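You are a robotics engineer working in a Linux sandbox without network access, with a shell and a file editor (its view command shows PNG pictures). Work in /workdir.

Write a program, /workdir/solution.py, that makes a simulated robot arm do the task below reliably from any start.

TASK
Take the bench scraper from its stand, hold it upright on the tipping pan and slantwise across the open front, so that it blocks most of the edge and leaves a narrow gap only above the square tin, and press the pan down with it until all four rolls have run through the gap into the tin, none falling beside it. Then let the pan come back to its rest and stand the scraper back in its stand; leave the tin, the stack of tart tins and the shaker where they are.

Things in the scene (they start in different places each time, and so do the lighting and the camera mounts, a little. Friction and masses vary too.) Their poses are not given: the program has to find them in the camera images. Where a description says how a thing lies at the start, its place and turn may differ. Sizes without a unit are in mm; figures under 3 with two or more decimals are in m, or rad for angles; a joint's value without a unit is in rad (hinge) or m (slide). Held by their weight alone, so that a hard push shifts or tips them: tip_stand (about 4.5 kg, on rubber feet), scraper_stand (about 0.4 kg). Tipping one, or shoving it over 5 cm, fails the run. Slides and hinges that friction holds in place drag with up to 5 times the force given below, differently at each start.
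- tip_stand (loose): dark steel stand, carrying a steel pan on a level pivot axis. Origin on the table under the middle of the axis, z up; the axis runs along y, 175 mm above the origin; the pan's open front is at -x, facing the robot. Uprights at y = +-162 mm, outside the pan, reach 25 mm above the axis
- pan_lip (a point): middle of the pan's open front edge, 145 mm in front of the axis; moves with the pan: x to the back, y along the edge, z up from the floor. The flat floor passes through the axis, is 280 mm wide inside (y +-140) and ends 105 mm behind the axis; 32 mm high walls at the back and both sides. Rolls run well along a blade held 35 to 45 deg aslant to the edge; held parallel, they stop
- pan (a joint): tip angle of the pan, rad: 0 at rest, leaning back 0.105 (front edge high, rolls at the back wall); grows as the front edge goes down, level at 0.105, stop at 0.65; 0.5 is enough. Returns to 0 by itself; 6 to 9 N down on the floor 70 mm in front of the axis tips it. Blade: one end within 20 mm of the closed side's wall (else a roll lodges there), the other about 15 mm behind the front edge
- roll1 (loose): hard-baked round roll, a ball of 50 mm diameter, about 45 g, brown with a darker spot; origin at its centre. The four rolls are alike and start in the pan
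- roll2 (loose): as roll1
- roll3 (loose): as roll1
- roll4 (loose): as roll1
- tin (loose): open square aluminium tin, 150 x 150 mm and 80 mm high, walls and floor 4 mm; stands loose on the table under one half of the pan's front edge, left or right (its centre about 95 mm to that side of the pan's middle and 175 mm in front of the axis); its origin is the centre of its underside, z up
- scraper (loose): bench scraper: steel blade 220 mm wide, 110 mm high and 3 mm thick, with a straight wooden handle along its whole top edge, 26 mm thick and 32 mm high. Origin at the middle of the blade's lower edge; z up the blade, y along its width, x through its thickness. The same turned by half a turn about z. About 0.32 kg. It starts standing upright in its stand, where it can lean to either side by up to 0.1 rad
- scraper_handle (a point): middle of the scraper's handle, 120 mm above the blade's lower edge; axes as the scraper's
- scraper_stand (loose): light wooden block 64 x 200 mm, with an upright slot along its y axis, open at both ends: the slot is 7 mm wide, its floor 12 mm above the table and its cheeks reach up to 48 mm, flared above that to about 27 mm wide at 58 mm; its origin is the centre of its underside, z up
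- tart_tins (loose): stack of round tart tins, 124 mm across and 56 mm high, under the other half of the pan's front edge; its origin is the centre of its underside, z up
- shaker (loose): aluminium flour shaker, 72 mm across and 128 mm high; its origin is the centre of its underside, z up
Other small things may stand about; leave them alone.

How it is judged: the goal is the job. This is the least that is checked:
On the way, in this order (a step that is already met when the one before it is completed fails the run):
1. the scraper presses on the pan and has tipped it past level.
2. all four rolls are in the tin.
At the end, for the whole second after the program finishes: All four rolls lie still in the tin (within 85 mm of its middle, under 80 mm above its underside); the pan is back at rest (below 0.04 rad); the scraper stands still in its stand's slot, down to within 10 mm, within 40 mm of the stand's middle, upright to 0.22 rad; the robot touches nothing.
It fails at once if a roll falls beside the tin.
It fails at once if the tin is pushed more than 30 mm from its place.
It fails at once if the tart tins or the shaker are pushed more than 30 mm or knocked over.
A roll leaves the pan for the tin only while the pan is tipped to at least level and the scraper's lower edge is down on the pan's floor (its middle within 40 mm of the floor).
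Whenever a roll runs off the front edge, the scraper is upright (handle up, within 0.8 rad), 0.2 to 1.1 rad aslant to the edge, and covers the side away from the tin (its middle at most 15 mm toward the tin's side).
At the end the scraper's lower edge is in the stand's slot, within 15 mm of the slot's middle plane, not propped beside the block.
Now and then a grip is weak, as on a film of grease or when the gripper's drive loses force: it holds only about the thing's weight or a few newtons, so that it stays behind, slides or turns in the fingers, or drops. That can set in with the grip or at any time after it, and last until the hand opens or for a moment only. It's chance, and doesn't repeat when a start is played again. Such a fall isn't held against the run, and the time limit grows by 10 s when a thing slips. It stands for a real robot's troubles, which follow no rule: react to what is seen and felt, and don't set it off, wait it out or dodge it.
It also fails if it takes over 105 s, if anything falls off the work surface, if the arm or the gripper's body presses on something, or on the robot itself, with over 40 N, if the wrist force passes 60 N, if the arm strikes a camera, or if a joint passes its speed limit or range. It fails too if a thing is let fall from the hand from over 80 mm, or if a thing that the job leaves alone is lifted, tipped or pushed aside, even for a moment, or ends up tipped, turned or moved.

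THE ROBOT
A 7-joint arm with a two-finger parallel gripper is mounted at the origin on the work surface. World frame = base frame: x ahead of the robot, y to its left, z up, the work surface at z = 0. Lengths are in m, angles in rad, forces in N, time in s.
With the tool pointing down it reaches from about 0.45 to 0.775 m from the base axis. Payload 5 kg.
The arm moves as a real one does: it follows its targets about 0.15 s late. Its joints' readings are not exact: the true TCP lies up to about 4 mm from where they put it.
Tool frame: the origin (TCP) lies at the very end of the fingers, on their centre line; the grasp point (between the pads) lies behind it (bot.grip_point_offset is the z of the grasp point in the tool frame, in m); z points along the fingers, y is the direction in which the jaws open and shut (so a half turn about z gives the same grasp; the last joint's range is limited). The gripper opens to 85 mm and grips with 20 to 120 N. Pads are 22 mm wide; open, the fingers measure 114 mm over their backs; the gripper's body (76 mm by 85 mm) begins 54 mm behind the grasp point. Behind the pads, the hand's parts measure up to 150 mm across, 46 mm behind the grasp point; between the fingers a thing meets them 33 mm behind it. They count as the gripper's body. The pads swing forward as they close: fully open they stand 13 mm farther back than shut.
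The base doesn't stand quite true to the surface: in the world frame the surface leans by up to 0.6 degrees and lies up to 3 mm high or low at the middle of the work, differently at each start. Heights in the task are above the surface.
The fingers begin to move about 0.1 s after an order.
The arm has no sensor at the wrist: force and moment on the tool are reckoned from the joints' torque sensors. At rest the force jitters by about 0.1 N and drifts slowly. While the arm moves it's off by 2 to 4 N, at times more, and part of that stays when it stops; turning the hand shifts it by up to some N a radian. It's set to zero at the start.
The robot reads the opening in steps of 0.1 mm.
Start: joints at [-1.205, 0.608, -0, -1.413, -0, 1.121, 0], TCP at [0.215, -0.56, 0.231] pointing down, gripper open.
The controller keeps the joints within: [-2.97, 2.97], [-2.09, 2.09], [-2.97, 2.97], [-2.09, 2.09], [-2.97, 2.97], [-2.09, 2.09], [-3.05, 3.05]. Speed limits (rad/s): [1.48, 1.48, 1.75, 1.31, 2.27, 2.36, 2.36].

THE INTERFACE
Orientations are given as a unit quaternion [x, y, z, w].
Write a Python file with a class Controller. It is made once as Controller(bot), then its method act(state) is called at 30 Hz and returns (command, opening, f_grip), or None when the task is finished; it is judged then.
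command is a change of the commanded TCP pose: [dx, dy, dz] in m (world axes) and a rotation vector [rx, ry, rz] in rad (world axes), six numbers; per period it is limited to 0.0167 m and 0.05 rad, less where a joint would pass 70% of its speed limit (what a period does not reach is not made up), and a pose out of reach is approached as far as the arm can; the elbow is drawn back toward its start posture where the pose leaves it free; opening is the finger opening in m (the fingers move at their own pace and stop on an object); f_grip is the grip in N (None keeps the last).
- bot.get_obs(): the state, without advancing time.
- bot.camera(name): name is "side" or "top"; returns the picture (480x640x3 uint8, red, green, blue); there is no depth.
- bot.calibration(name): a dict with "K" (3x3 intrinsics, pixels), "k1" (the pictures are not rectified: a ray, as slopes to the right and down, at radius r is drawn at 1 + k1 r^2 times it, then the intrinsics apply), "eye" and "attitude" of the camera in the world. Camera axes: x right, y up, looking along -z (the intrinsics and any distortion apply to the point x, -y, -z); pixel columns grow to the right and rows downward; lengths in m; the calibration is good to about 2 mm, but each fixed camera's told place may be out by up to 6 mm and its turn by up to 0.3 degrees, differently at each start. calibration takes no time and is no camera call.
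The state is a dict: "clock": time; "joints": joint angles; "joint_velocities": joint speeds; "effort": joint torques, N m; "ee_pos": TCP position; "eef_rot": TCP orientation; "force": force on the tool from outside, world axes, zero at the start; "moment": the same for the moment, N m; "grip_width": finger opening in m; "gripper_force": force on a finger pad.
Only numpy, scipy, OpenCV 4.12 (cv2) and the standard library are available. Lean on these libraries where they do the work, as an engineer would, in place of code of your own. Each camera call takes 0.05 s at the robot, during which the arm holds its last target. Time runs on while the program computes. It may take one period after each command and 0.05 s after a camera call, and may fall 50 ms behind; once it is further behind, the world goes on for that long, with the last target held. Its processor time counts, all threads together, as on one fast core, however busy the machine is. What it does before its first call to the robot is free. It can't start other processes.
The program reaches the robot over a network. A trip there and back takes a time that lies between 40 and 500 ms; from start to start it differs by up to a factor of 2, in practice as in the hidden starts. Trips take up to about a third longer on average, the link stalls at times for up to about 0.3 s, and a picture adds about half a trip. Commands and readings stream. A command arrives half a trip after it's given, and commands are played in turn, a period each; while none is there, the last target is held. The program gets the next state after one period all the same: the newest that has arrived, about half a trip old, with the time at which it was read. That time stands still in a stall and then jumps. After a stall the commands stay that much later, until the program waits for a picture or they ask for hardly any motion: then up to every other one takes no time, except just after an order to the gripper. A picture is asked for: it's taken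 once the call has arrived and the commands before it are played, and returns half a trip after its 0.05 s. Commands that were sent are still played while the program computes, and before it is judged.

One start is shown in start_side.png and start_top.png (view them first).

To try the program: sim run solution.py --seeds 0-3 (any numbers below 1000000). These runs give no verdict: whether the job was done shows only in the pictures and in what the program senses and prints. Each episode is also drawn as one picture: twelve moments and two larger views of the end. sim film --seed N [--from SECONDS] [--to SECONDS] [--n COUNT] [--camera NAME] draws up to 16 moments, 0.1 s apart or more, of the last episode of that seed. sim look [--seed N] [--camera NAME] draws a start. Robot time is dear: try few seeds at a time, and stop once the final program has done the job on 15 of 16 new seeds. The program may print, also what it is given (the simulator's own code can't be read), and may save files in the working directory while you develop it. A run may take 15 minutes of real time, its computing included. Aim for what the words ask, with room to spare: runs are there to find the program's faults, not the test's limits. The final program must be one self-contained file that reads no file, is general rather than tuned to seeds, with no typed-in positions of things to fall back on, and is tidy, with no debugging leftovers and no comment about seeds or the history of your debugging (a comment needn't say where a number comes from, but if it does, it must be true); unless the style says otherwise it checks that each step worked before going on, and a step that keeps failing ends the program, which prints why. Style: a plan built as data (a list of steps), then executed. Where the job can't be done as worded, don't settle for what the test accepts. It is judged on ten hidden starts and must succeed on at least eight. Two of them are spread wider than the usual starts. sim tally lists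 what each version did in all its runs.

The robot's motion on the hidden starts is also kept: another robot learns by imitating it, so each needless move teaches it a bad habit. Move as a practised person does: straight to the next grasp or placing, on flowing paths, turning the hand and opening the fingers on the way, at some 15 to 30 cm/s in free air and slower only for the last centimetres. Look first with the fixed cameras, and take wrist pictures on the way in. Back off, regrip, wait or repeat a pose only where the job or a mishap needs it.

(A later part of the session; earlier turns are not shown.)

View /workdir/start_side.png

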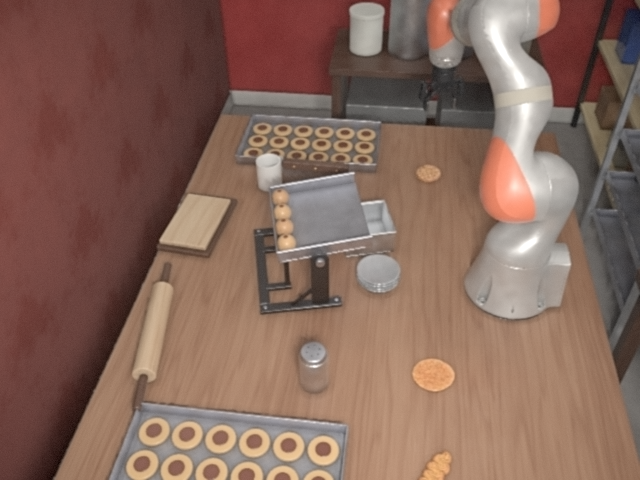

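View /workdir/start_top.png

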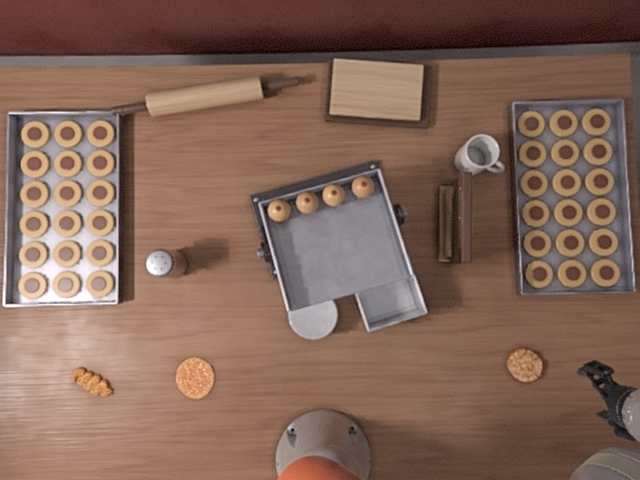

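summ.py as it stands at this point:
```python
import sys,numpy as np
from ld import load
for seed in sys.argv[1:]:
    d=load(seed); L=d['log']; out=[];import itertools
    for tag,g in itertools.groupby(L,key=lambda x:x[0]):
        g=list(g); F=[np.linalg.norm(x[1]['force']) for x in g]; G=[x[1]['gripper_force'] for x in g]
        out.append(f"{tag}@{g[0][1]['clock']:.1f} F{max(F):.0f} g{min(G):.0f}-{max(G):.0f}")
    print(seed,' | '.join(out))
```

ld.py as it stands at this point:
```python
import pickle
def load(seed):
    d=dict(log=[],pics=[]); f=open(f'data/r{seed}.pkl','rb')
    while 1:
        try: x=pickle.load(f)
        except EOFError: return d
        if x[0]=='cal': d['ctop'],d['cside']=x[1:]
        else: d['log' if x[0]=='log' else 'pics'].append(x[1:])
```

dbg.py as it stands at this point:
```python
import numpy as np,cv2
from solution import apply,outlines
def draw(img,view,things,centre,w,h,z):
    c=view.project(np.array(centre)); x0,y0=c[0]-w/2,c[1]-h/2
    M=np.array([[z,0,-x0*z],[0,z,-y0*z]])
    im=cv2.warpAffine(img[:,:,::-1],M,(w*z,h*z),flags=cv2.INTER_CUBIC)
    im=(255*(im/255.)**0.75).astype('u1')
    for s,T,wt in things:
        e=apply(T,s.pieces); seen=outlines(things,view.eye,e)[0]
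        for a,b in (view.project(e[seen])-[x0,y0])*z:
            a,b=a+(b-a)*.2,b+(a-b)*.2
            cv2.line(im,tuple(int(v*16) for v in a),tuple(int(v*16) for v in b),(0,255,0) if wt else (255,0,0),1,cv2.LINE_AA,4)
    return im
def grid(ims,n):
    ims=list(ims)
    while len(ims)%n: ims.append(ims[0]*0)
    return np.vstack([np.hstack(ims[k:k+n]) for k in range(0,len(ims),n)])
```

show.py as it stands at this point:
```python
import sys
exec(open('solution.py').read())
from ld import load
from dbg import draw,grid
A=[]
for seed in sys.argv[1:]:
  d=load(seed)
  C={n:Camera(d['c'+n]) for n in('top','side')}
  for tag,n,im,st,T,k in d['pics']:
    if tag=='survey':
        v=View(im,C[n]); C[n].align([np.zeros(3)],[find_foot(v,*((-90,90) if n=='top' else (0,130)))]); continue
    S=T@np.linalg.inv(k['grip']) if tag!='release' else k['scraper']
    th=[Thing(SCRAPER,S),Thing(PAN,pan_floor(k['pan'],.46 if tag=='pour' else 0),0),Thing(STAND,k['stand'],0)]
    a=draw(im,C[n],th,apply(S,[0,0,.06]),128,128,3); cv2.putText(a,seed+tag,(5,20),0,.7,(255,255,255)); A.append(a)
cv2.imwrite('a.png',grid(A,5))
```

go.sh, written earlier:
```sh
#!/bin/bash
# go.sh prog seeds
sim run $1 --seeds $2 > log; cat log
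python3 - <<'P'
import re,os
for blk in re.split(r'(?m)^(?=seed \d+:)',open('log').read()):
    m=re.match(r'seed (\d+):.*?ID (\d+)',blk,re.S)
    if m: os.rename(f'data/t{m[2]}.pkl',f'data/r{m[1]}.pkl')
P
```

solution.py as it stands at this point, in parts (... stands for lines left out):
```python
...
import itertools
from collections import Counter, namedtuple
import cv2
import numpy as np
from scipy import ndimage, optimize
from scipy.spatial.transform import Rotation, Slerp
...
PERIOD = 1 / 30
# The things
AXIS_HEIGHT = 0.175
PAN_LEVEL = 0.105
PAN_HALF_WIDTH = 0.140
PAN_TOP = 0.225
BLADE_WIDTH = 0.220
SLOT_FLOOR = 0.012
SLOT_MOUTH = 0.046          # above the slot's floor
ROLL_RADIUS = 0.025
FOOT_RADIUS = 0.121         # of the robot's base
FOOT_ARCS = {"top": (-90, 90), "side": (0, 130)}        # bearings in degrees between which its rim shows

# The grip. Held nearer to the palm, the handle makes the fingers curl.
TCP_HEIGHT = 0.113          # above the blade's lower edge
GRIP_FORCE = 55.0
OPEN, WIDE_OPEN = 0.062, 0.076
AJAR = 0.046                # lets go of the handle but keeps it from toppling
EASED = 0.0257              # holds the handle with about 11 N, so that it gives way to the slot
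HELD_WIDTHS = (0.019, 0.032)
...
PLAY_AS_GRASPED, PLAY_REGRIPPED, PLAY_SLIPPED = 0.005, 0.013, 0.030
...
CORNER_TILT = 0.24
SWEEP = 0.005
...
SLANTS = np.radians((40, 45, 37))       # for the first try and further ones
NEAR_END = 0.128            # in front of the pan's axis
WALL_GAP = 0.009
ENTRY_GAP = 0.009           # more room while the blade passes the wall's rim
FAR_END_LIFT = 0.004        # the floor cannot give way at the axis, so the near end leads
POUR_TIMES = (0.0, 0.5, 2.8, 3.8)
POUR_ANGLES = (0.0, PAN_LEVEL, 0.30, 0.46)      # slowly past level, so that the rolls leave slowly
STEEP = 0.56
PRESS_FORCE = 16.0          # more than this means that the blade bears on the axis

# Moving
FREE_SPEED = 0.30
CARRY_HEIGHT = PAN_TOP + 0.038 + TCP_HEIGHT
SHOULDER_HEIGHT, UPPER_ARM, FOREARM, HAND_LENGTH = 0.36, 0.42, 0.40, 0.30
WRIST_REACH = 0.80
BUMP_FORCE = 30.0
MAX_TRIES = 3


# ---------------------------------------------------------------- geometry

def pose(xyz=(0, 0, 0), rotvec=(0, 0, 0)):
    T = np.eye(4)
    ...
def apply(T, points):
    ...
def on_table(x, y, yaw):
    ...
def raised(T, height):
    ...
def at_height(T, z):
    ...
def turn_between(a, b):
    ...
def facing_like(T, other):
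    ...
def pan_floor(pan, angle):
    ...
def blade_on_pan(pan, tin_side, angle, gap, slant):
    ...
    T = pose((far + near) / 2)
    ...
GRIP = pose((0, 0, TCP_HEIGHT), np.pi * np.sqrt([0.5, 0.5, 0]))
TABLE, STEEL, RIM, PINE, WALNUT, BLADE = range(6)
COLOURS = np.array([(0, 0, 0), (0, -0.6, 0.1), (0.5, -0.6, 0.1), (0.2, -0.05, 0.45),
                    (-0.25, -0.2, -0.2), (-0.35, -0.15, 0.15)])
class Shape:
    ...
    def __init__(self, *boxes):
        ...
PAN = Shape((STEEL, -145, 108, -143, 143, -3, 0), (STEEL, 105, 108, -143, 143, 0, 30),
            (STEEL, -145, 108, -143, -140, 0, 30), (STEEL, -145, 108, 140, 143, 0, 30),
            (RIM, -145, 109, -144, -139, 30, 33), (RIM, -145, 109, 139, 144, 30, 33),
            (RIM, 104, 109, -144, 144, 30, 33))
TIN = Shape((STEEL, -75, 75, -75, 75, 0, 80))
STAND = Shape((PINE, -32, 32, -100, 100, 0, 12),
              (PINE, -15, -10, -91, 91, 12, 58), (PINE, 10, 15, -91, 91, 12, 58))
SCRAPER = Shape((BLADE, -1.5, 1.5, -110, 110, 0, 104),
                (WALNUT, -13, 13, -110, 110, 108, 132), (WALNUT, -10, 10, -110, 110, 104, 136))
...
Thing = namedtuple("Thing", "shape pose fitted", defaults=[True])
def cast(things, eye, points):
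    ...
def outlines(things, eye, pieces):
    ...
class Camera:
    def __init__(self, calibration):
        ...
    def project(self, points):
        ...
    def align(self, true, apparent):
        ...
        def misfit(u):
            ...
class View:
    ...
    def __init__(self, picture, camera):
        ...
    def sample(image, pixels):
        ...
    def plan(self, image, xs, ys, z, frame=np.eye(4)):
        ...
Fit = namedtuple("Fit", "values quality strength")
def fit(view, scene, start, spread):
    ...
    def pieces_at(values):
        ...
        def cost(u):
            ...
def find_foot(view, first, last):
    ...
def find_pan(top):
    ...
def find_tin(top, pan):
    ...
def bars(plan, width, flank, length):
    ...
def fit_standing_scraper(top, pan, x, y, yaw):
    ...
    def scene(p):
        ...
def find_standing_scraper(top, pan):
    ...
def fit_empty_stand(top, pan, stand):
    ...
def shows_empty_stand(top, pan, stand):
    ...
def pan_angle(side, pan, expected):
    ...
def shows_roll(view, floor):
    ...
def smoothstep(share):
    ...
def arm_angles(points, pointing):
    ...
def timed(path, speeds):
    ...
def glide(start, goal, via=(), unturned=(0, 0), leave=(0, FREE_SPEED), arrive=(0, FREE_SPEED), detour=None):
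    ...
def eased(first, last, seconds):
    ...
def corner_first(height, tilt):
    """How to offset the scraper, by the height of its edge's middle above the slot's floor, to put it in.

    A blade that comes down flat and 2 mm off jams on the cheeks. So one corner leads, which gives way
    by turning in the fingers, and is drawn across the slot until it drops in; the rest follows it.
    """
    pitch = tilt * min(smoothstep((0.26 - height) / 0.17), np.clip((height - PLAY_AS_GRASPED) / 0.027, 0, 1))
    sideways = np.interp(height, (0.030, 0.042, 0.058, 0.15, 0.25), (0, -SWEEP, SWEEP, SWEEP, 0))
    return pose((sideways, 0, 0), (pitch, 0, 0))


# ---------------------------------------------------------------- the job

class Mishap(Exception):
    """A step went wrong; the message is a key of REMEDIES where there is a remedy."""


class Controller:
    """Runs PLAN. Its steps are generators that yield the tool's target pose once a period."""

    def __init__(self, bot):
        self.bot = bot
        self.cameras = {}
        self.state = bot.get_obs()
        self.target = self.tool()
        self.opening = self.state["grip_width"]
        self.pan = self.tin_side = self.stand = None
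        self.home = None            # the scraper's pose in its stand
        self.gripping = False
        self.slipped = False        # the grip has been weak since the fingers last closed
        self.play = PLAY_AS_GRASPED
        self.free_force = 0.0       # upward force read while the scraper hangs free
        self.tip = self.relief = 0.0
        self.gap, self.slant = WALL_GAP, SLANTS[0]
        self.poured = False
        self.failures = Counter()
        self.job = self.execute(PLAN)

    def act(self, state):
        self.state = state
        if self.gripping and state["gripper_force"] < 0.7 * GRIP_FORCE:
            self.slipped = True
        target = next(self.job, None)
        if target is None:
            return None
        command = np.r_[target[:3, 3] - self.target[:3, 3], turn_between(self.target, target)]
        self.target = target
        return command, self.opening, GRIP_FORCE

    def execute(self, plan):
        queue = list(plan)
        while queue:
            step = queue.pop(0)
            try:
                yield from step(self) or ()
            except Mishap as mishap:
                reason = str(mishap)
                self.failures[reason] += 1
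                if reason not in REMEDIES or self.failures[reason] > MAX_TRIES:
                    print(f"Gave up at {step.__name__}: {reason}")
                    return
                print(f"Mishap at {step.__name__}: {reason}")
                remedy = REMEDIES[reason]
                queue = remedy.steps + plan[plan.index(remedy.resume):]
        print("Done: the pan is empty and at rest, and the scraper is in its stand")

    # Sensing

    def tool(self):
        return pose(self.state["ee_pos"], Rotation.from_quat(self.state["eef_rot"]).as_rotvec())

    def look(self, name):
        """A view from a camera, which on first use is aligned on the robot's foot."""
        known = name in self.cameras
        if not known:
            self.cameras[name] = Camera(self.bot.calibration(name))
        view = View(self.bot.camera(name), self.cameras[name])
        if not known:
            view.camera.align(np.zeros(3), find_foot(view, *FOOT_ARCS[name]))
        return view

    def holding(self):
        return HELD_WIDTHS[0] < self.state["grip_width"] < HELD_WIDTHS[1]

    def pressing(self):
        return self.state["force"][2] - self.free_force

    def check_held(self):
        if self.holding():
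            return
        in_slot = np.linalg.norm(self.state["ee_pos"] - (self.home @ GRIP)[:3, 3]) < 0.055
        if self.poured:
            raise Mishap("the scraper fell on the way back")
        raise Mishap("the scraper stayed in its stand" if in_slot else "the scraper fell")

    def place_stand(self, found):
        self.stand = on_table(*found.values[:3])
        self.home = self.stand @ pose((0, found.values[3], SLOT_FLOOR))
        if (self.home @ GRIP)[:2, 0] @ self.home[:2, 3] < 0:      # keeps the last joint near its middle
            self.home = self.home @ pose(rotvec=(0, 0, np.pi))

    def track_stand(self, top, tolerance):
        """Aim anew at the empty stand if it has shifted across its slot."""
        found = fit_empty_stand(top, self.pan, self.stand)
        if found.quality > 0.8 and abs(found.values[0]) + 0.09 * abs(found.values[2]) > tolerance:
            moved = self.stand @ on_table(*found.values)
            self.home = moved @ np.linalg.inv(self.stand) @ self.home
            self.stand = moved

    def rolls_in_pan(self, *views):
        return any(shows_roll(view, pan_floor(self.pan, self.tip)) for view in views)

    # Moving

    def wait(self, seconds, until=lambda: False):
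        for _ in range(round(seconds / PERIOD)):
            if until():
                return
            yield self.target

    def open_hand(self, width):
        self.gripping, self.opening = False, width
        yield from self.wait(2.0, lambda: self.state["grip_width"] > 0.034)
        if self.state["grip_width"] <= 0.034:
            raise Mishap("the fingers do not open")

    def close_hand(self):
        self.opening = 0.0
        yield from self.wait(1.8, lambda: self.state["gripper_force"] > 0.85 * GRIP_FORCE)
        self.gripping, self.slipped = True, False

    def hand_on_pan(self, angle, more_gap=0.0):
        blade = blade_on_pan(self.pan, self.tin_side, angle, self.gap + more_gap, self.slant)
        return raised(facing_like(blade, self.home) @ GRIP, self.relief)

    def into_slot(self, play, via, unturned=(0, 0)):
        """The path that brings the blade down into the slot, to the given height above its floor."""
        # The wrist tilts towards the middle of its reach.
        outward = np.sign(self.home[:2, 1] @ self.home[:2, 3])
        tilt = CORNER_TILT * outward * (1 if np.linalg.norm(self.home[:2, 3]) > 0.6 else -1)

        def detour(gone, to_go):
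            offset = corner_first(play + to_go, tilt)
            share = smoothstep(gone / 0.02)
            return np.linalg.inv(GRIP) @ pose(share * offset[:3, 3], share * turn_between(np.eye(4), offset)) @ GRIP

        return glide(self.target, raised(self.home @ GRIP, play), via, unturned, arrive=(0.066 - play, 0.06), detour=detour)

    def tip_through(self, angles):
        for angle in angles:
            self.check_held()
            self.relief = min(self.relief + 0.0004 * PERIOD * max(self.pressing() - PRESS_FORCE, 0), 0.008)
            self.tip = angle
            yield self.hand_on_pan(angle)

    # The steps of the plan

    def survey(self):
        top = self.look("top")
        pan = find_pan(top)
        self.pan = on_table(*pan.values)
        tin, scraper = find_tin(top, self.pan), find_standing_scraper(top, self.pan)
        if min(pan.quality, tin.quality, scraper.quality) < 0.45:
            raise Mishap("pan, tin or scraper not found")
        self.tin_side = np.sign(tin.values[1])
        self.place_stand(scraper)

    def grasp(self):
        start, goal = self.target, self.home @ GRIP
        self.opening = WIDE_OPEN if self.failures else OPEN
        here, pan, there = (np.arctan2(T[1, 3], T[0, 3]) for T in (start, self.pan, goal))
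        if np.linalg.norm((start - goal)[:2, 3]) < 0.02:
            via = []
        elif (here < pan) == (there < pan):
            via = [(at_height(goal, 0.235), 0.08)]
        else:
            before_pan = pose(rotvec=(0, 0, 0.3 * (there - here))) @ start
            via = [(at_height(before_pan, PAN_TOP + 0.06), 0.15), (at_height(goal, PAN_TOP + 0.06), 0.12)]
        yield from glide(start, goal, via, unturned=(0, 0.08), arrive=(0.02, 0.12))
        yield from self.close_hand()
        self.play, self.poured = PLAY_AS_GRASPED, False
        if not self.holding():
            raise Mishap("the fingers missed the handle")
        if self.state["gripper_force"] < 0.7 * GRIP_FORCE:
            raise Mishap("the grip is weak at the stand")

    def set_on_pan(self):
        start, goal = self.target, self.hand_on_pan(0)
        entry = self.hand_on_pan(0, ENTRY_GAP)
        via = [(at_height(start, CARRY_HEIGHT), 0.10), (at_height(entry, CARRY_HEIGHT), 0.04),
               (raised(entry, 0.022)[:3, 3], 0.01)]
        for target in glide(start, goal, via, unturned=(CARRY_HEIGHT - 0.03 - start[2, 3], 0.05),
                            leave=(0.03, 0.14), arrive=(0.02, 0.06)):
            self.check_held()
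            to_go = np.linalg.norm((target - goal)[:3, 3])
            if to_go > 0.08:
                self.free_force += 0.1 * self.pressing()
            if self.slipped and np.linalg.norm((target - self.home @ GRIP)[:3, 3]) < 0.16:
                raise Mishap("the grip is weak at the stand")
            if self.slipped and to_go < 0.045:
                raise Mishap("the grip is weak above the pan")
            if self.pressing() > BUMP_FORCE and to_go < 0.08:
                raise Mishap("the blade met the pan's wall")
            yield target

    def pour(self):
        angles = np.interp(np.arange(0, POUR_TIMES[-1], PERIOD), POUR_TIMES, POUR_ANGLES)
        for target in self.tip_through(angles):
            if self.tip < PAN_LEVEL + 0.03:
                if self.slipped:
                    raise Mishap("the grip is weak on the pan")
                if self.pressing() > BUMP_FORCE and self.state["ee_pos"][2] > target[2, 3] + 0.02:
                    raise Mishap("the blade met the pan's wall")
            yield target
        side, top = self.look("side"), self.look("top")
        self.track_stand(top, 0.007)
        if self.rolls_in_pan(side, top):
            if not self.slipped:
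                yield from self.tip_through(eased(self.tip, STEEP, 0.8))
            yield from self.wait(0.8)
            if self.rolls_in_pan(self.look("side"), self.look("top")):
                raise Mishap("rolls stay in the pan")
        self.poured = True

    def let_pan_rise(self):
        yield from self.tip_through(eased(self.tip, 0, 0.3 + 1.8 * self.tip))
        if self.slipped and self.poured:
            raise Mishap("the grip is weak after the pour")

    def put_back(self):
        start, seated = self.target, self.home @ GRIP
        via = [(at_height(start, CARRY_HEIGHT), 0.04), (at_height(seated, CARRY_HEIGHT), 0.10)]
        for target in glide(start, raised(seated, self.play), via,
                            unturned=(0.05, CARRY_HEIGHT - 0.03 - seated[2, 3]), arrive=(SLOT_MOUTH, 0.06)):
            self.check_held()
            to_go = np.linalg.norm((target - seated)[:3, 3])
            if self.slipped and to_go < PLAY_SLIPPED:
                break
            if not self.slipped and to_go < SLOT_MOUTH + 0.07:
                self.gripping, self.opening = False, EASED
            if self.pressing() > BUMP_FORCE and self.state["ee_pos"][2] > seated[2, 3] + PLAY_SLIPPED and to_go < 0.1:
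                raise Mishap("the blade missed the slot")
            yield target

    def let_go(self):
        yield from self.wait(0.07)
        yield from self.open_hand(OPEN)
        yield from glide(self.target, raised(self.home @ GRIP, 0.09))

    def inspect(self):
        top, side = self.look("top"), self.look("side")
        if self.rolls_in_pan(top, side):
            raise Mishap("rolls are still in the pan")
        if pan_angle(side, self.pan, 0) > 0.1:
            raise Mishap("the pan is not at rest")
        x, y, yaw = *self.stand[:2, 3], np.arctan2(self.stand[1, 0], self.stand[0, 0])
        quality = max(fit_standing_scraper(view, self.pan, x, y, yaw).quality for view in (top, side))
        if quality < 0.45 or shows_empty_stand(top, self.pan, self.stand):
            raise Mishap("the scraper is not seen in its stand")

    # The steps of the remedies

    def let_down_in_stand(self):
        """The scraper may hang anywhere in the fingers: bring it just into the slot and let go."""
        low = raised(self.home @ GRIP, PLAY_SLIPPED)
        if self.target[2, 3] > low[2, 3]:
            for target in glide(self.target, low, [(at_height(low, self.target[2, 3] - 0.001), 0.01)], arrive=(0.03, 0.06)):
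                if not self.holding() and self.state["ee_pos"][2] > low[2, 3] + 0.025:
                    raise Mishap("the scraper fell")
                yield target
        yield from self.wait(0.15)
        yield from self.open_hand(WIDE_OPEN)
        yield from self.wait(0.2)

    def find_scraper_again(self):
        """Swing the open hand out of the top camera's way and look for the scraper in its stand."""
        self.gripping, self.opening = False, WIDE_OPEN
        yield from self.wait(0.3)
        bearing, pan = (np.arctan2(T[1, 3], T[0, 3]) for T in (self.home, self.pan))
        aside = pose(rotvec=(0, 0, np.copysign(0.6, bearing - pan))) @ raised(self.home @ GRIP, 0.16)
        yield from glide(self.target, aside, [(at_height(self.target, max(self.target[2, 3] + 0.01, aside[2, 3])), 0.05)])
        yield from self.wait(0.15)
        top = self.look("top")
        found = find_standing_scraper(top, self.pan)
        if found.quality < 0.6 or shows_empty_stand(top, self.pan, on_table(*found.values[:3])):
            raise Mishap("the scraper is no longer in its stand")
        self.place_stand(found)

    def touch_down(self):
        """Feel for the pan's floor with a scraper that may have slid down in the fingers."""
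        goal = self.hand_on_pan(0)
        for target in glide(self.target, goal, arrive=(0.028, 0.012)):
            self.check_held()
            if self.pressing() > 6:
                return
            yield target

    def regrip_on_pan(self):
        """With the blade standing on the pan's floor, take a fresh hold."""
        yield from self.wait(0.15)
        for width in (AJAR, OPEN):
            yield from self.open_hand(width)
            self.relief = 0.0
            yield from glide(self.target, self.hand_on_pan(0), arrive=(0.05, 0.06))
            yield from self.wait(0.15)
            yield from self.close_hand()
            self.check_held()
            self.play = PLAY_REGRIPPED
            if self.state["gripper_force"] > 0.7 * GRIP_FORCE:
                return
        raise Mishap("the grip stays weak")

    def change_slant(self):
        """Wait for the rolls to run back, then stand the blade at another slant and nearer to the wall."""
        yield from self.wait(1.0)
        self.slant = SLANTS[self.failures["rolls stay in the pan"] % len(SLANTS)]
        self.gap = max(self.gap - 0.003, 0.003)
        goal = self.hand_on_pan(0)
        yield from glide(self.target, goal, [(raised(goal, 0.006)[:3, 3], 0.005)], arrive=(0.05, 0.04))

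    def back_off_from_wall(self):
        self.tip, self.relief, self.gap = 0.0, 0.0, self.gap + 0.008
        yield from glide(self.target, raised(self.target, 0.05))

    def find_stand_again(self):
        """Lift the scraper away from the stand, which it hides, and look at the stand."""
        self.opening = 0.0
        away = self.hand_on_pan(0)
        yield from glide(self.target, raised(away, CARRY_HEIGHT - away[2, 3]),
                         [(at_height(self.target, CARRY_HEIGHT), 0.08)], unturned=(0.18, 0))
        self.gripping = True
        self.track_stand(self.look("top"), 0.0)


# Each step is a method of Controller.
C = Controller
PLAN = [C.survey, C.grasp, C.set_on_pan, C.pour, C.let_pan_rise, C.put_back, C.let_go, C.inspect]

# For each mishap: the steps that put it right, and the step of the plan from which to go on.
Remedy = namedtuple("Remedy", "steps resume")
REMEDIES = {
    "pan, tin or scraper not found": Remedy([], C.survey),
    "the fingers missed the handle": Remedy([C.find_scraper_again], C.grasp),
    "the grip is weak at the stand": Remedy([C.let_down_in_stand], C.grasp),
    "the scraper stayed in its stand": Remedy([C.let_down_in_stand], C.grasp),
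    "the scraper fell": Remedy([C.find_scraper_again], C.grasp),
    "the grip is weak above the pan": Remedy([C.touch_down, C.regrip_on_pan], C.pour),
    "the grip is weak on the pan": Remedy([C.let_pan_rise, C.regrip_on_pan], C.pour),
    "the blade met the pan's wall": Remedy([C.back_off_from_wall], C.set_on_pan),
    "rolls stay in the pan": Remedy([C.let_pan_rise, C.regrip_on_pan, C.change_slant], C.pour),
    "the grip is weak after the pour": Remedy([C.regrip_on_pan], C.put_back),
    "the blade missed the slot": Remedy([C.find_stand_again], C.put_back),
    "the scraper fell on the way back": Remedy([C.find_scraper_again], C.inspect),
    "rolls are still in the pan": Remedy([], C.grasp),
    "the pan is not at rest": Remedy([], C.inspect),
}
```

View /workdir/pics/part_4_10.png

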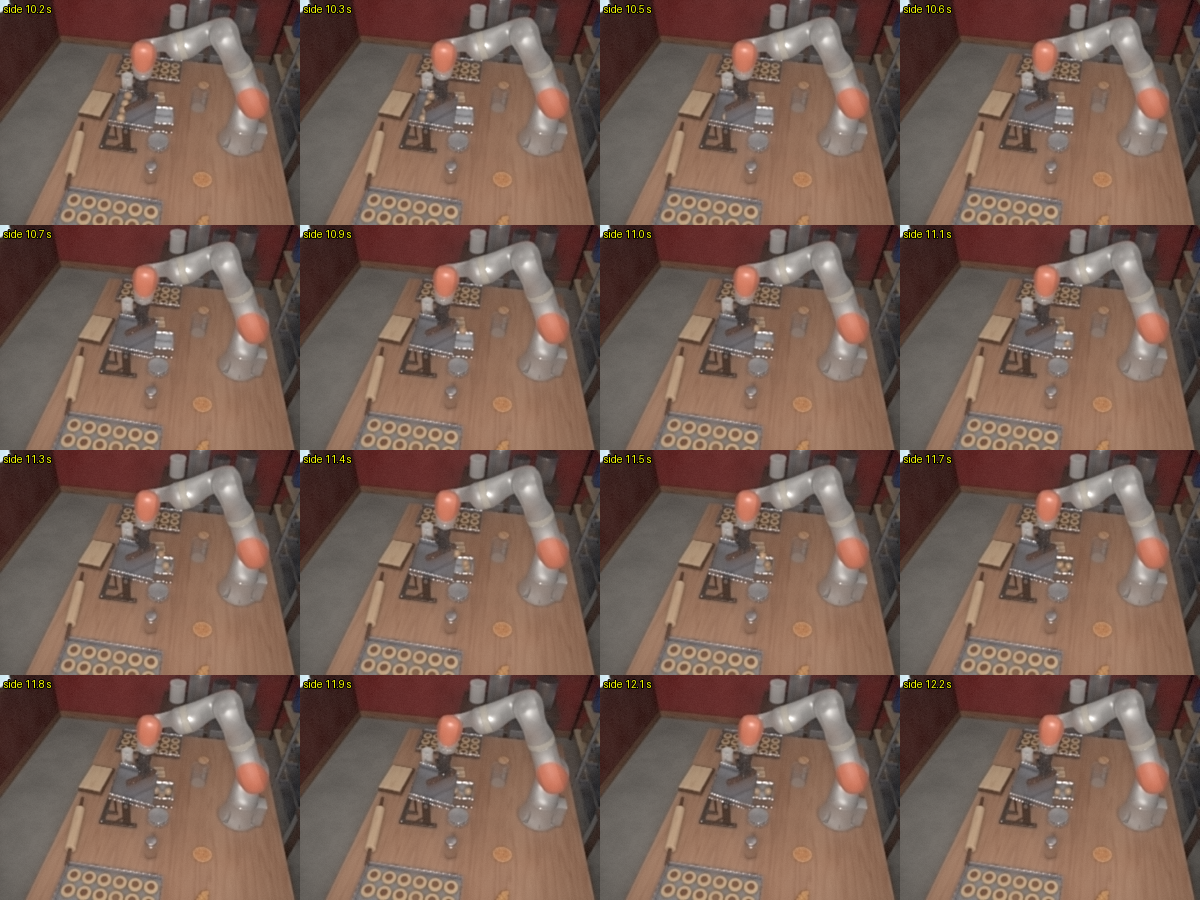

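```bash
cd /workdir; python3 - <<'E'
s=open('solution.py').read()
def rep(a,b):
    global s
    assert s.count(a)==1,a
    s=s.replace(a,b)
def between(a,b,new):
    global s
    i=s.index(a); j=s.index(b,i); s=s[:i]+new+s[j:]
rep("return pose((sideways, 0, 0), (pitch, 0, 0))","return pose((sideways, 0.05 * pitch, 0), (pitch, 0, 0))")
rep("> 0.6 else -1","> 0.55 else -1")
rep("SLOT_MOUTH = 0.046          # above the slot's floor","SLOT_DEPTH = 0.036          # below the flare")
rep("BUMP_FORCE = 30.0","BUMP_FORCE = 15.0")
rep('''        return glide(self.target, raised(self.home @ GRIP, play), via, unturned, arrive=(0.066 - play, 0.06), detour=detour)''',
'''        return glide(self.target, raised(self.home @ GRIP, play), via, unturned,
                     arrive=(SLOT_DEPTH + 0.03 - play, 0.06), detour=detour)''')
rep("def into_slot(self, play, via, unturned","def into_slot(self, play, via=(), unturned")
between("    def check_held","    def place_stand",'''    def from_home(self, point):
        """How far a place of the TCP is from where it holds the scraper in the stand."""
        return np.linalg.norm(point - (self.home @ GRIP)[:3, 3])

    def check_held(self):
        if self.holding():
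            return
        if self.poured:
            raise Mishap("the scraper fell on the way back")
        if self.from_home(self.state["ee_pos"]) < SLOT_DEPTH + 0.02:
            raise Mishap("the scraper stayed in its stand")
        raise Mishap("the scraper fell")

''')
between("    def set_on_pan","    def pour",'''    def set_on_pan(self):
        start, goal = self.target, self.hand_on_pan(0)
        entry = self.hand_on_pan(0, ENTRY_GAP)
        via = [(at_height(start, CARRY_HEIGHT), 0.10), (at_height(entry, CARRY_HEIGHT), 0.04),
               (raised(entry, 0.022)[:3, 3], 0.01)]
        for target in glide(start, goal, via, unturned=(CARRY_HEIGHT - 0.03 - start[2, 3], 0.05),
                            leave=(0.025, 0.09), arrive=(0.02, 0.06)):
            self.check_held()
            to_go = np.linalg.norm((target - goal)[:3, 3])
            if self.slipped and self.from_home(target[:3, 3]) < 0.14:
                raise Mishap("the grip is weak at the stand")
            if self.slipped and to_go < 0.045:
                raise Mishap("the grip is weak above the pan")
            if to_go > 0.06:
                self.free_force += 0.1 * self.pressing()
            elif self.pressing() > BUMP_FORCE and self.state["ee_pos"][2] > goal[2, 3] + 0.015:
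                raise Mishap("the blade met the pan's wall")
            yield target

''')
between("            if self.tip < PAN_LEVEL + 0.03:","            yield target\n        side, top",'''            if self.slipped and self.tip < PAN_LEVEL + 0.03:
                raise Mishap("the grip is weak on the pan")
''')
between("    def put_back","    def inspect",'''    def put_back(self):
        seated = self.home @ GRIP
        via = [(at_height(self.target, CARRY_HEIGHT), 0.04), (at_height(seated, CARRY_HEIGHT), 0.10)]
        for target in self.into_slot(self.play, via, unturned=(0.05, CARRY_HEIGHT - 0.03 - seated[2, 3])):
            self.check_held()
            height = target[2, 3] - seated[2, 3]
            if height < 0.13:
                if self.pressing() > BUMP_FORCE:
                    if self.state["ee_pos"][2] > seated[2, 3] + 0.02:
                        raise Mishap("the blade missed the slot")
                    return
                if not self.slipped:
                    self.gripping, self.opening = False, EASED
                elif height < PLAY_SLIPPED:
                    return
            yield target

    def let_go(self):
        yield from self.wait(0.07)
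        yield from self.open_hand(OPEN)
        yield from glide(self.target, raised(self.home @ GRIP, 0.08))

''')
between("    def let_down_in_stand","    def find_scraper_again",'''    def let_down_in_stand(self):
        """The scraper may hang anywhere in the fingers, so bring it only just back into the slot."""
        height = self.from_home(self.target[:3, 3])
        if height <= SLOT_DEPTH:
            return
        if height < 0.075:
            yield from self.carrying(glide(self.target, raised(self.home @ GRIP, 0.08)))
        yield from self.carrying(self.into_slot(PLAY_SLIPPED))
        yield from self.wait(0.15)

    def open_wide(self):
        yield from self.open_hand(WIDE_OPEN)
        yield from self.wait(0.15)

''')
rep('''    def open_hand(self''','''    def carrying(self, path):
        for target in path:
            self.check_held()
            yield target

    def open_hand(self''')
rep('''        goal = self.hand_on_pan(0)
        for target in glide(self.target, goal, arrive=(0.028, 0.012)):
            self.check_held()
''','''        for target in self.carrying(glide(self.target, self.hand_on_pan(0), arrive=(0.028, 0.012))):
''')
rep('''Remedy([C.let_down_in_stand], C.grasp),
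    "the scraper stayed in its stand": Remedy([C.let_down_in_stand]''','''Remedy([C.let_down_in_stand, C.open_wide], C.grasp),
    "the scraper stayed in its stand": Remedy([C.open_wide]''')
rep("if np.linalg.norm((start - goal)[:2, 3]) < 0.02:","if np.linalg.norm((start - goal)[:2, 3]) < 0.03:")
open('solution.py','w').write(s)
E
cat solution.py tail.py > dev.py; ./go.sh dev.py 4,6,11,12,13,14 | grep -v -e ID -e drawn -e printed; python3 summ.py 4 6 11 12 13 14
```

```text
seed 4: ran (20.96 s, 0.46 s of it while the program computed)
  peaks (forces smoothed over 0.04 s; joint_speed as a share of its limit): {'wrist_N': 10.26, 'joint_speed': 0.56}
    Done: the pan is empty and at rest, and the scraper is in its stand
seed 6: ran (20.8 s, 0.41 s of it while the program computed)
  peaks (forces smoothed over 0.04 s; joint_speed as a share of its limit): {'wrist_N': 6.45, 'joint_speed': 0.56}
    Done: the pan is empty and at rest, and the scraper is in its stand
seed 11: ran (20.92 s, 0.48 s of it while the program computed)
  peaks (forces smoothed over 0.04 s; joint_speed as a share of its limit): {'wrist_N': 9.64, 'joint_speed': 0.61}
    Done: the pan is empty and at rest, and the scraper is in its stand
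seed 12: ran (21.57 s, 0.53 s of it while the program computed)
  peaks (forces smoothed over 0.04 s; joint_speed as a share of its limit): {'wrist_N': 7.69, 'joint_speed': 0.57}
    Done: the pan is empty and at rest, and the scraper is in its stand
seed 13: ran (22.17 s, 0.43 s of it while the program computed)
  peaks (forces smoothed over 0.04 s; joint_speed as a share of its limit): {'wrist_N': 7.62, 'joint_speed': 0.56}
    Done: the pan is empty and at rest, and the scraper is in its stand
seed 14: ran (20.66 s, 0.42 s of it while the program computed)
  peaks (forces smoothed over 0.04 s; joint_speed as a share of its limit): {'wrist_N': 11.82, 'joint_speed': 0.48}
    Done: the pan is empty and at rest, and the scraper is in its stand
6 run
4 grasp@0.0 F14 g0-23 | set_on_pan@5.6 F11 g53-54 | pour@8.7 F10 g54-60 | let_pan_rise@12.5 F7 g60-60 | put_back@14.1 F10 g14-60 | let_go@17.9 F9 g0-14 | end@18.9 F7 g0-0
6 grasp@0.0 F27 g0-42 | set_on_pan@5.4 F10 g54-55 | pour@8.3 F7 g54-62 | let_pan_rise@12.1 F8 g61-62 | put_back@13.8 F8 g14-61 | let_go@17.5 F7 g0-15 | end@18.7 F4 g0-0
11 grasp@0.0 F25 g0-39 | set_on_pan@5.6 F11 g54-54 | pour@8.7 F8 g54-59 | let_pan_rise@12.5 F8 g58-59 | put_back@14.2 F9 g11-59 | let_go@17.7 F4 g0-11 | end@18.8 F2 g0-0
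12 grasp@0.0 F7 g0-12 | set_on_pan@5.8 F6 g54-54 | pour@8.9 F7 g54-60 | let_pan_rise@12.7 F8 g59-60 | put_back@14.4 F8 g13-60 | let_go@18.3 F4 g0-13 | end@19.4 F3 g0-0
13 grasp@0.0 F6 g0-2 | set_on_pan@5.9 F9 g48-58 | pour@9.2 F10 g58-60 | let_pan_rise@12.9 F9 g59-60 | put_back@14.8 F8 g12-59 | let_go@18.8 F6 g0-13 | end@19.9 F4 g0-0
14 grasp@0.0 F28 g0-37 | set_on_pan@5.4 F10 g53-54 | pour@8.5 F10 g54-61 | let_pan_rise@12.3 F7 g60-61 | put_back@13.9 F8 g12-60 | let_go@17.6 F6 g0-12 | end@18.7 F1 g0-0
```

```bash
cd /workdir; cat > show.py <<'E'
import sys
exec(open('solution.py').read())
from ld import load
from dbg import draw,grid
A=[]
mode=sys.argv[1]
for seed in sys.argv[2:]:
  d=load(seed)
  Cs={}; P={}
  for tag,n,im,st,T,k in d['pics']:
    if n not in Cs:
        Cs[n]=Camera(d['c'+n]); Cs[n].align(np.zeros(3),find_foot(View(im,Cs[n]),*FOOT_ARCS[n]))
    P[tag,n]=(im,T,k)
  def add(key,cen,w,z,th=()):
    if key not in P: A.append(np.zeros((w*z,w*z,3),'u1')); return
    im,T,k=P[key]; a=draw(im,Cs[key[1]],list(th),cen,w,w,z); cv2.putText(a,seed,(5,20),0,.7,(255,255,0),2); A.append(a)
  tin=apply(k['pan'],[-.17,.095*k['tin_side'],.03])
  if mode=='pour':
    im,T,kk=P['pour','top']; S=T@np.linalg.inv(GRIP); th=[Thing(SCRAPER,S),Thing(PAN,pan_floor(k['pan'],kk['tip']),0)]
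    for n in('top','side'): add(('pour',n),apply(k['pan'],[-.03,-.04*k['tin_side'],.2]),120,4,th)
  else:
    add(('inspect','top'),tin,80,3); add(('inspect','side'),tin,80,3)
    add(('inspect','top'),apply(k['stand'],[0,0,.07]),120,2); add(('inspect','side'),apply(k['stand'],[0,0,.07]),120,2)
  L=[x for x in d['log']]; i=[j for j,x in enumerate(L) if x[0]=='set_on_pan'][0]
  ax=k['home'][:3,1]*np.sign(k['home'][0,1]); print(seed,k['stand'][:2,3].round(2),'M %.2f'%((L[i+3][1]['moment']-L[i-5][1]['moment'])@ax))
cv2.imwrite(mode+'.png',grid(A,4 if mode=='pour' else 8))
E
python3 show.py pour 4 6 11 12 13 14; python3 show.py end 4 6 11 12 13 14 7 10
```

View /workdir/pour.png

View /workdir/end.png

```text
4 [0.45 0.33] M 0.94
6 [0.62 0.29] M 0.15
11 [0.43 0.32] M 0.58
12 [0.59 0.37] M 0.63
13 [0.48 0.39] M 0.16
14 [0.4  0.28] M 0.29
4 [0.45 0.33] M 0.94
6 [0.62 0.29] M 0.15
11 [0.43 0.32] M 0.58
12 [0.59 0.37] M 0.63
13 [0.48 0.39] M 0.16
14 [0.4  0.28] M 0.29
7 [ 0.45 -0.4 ] M 0.03
10 [ 0.6 -0.3] M 0.18
```

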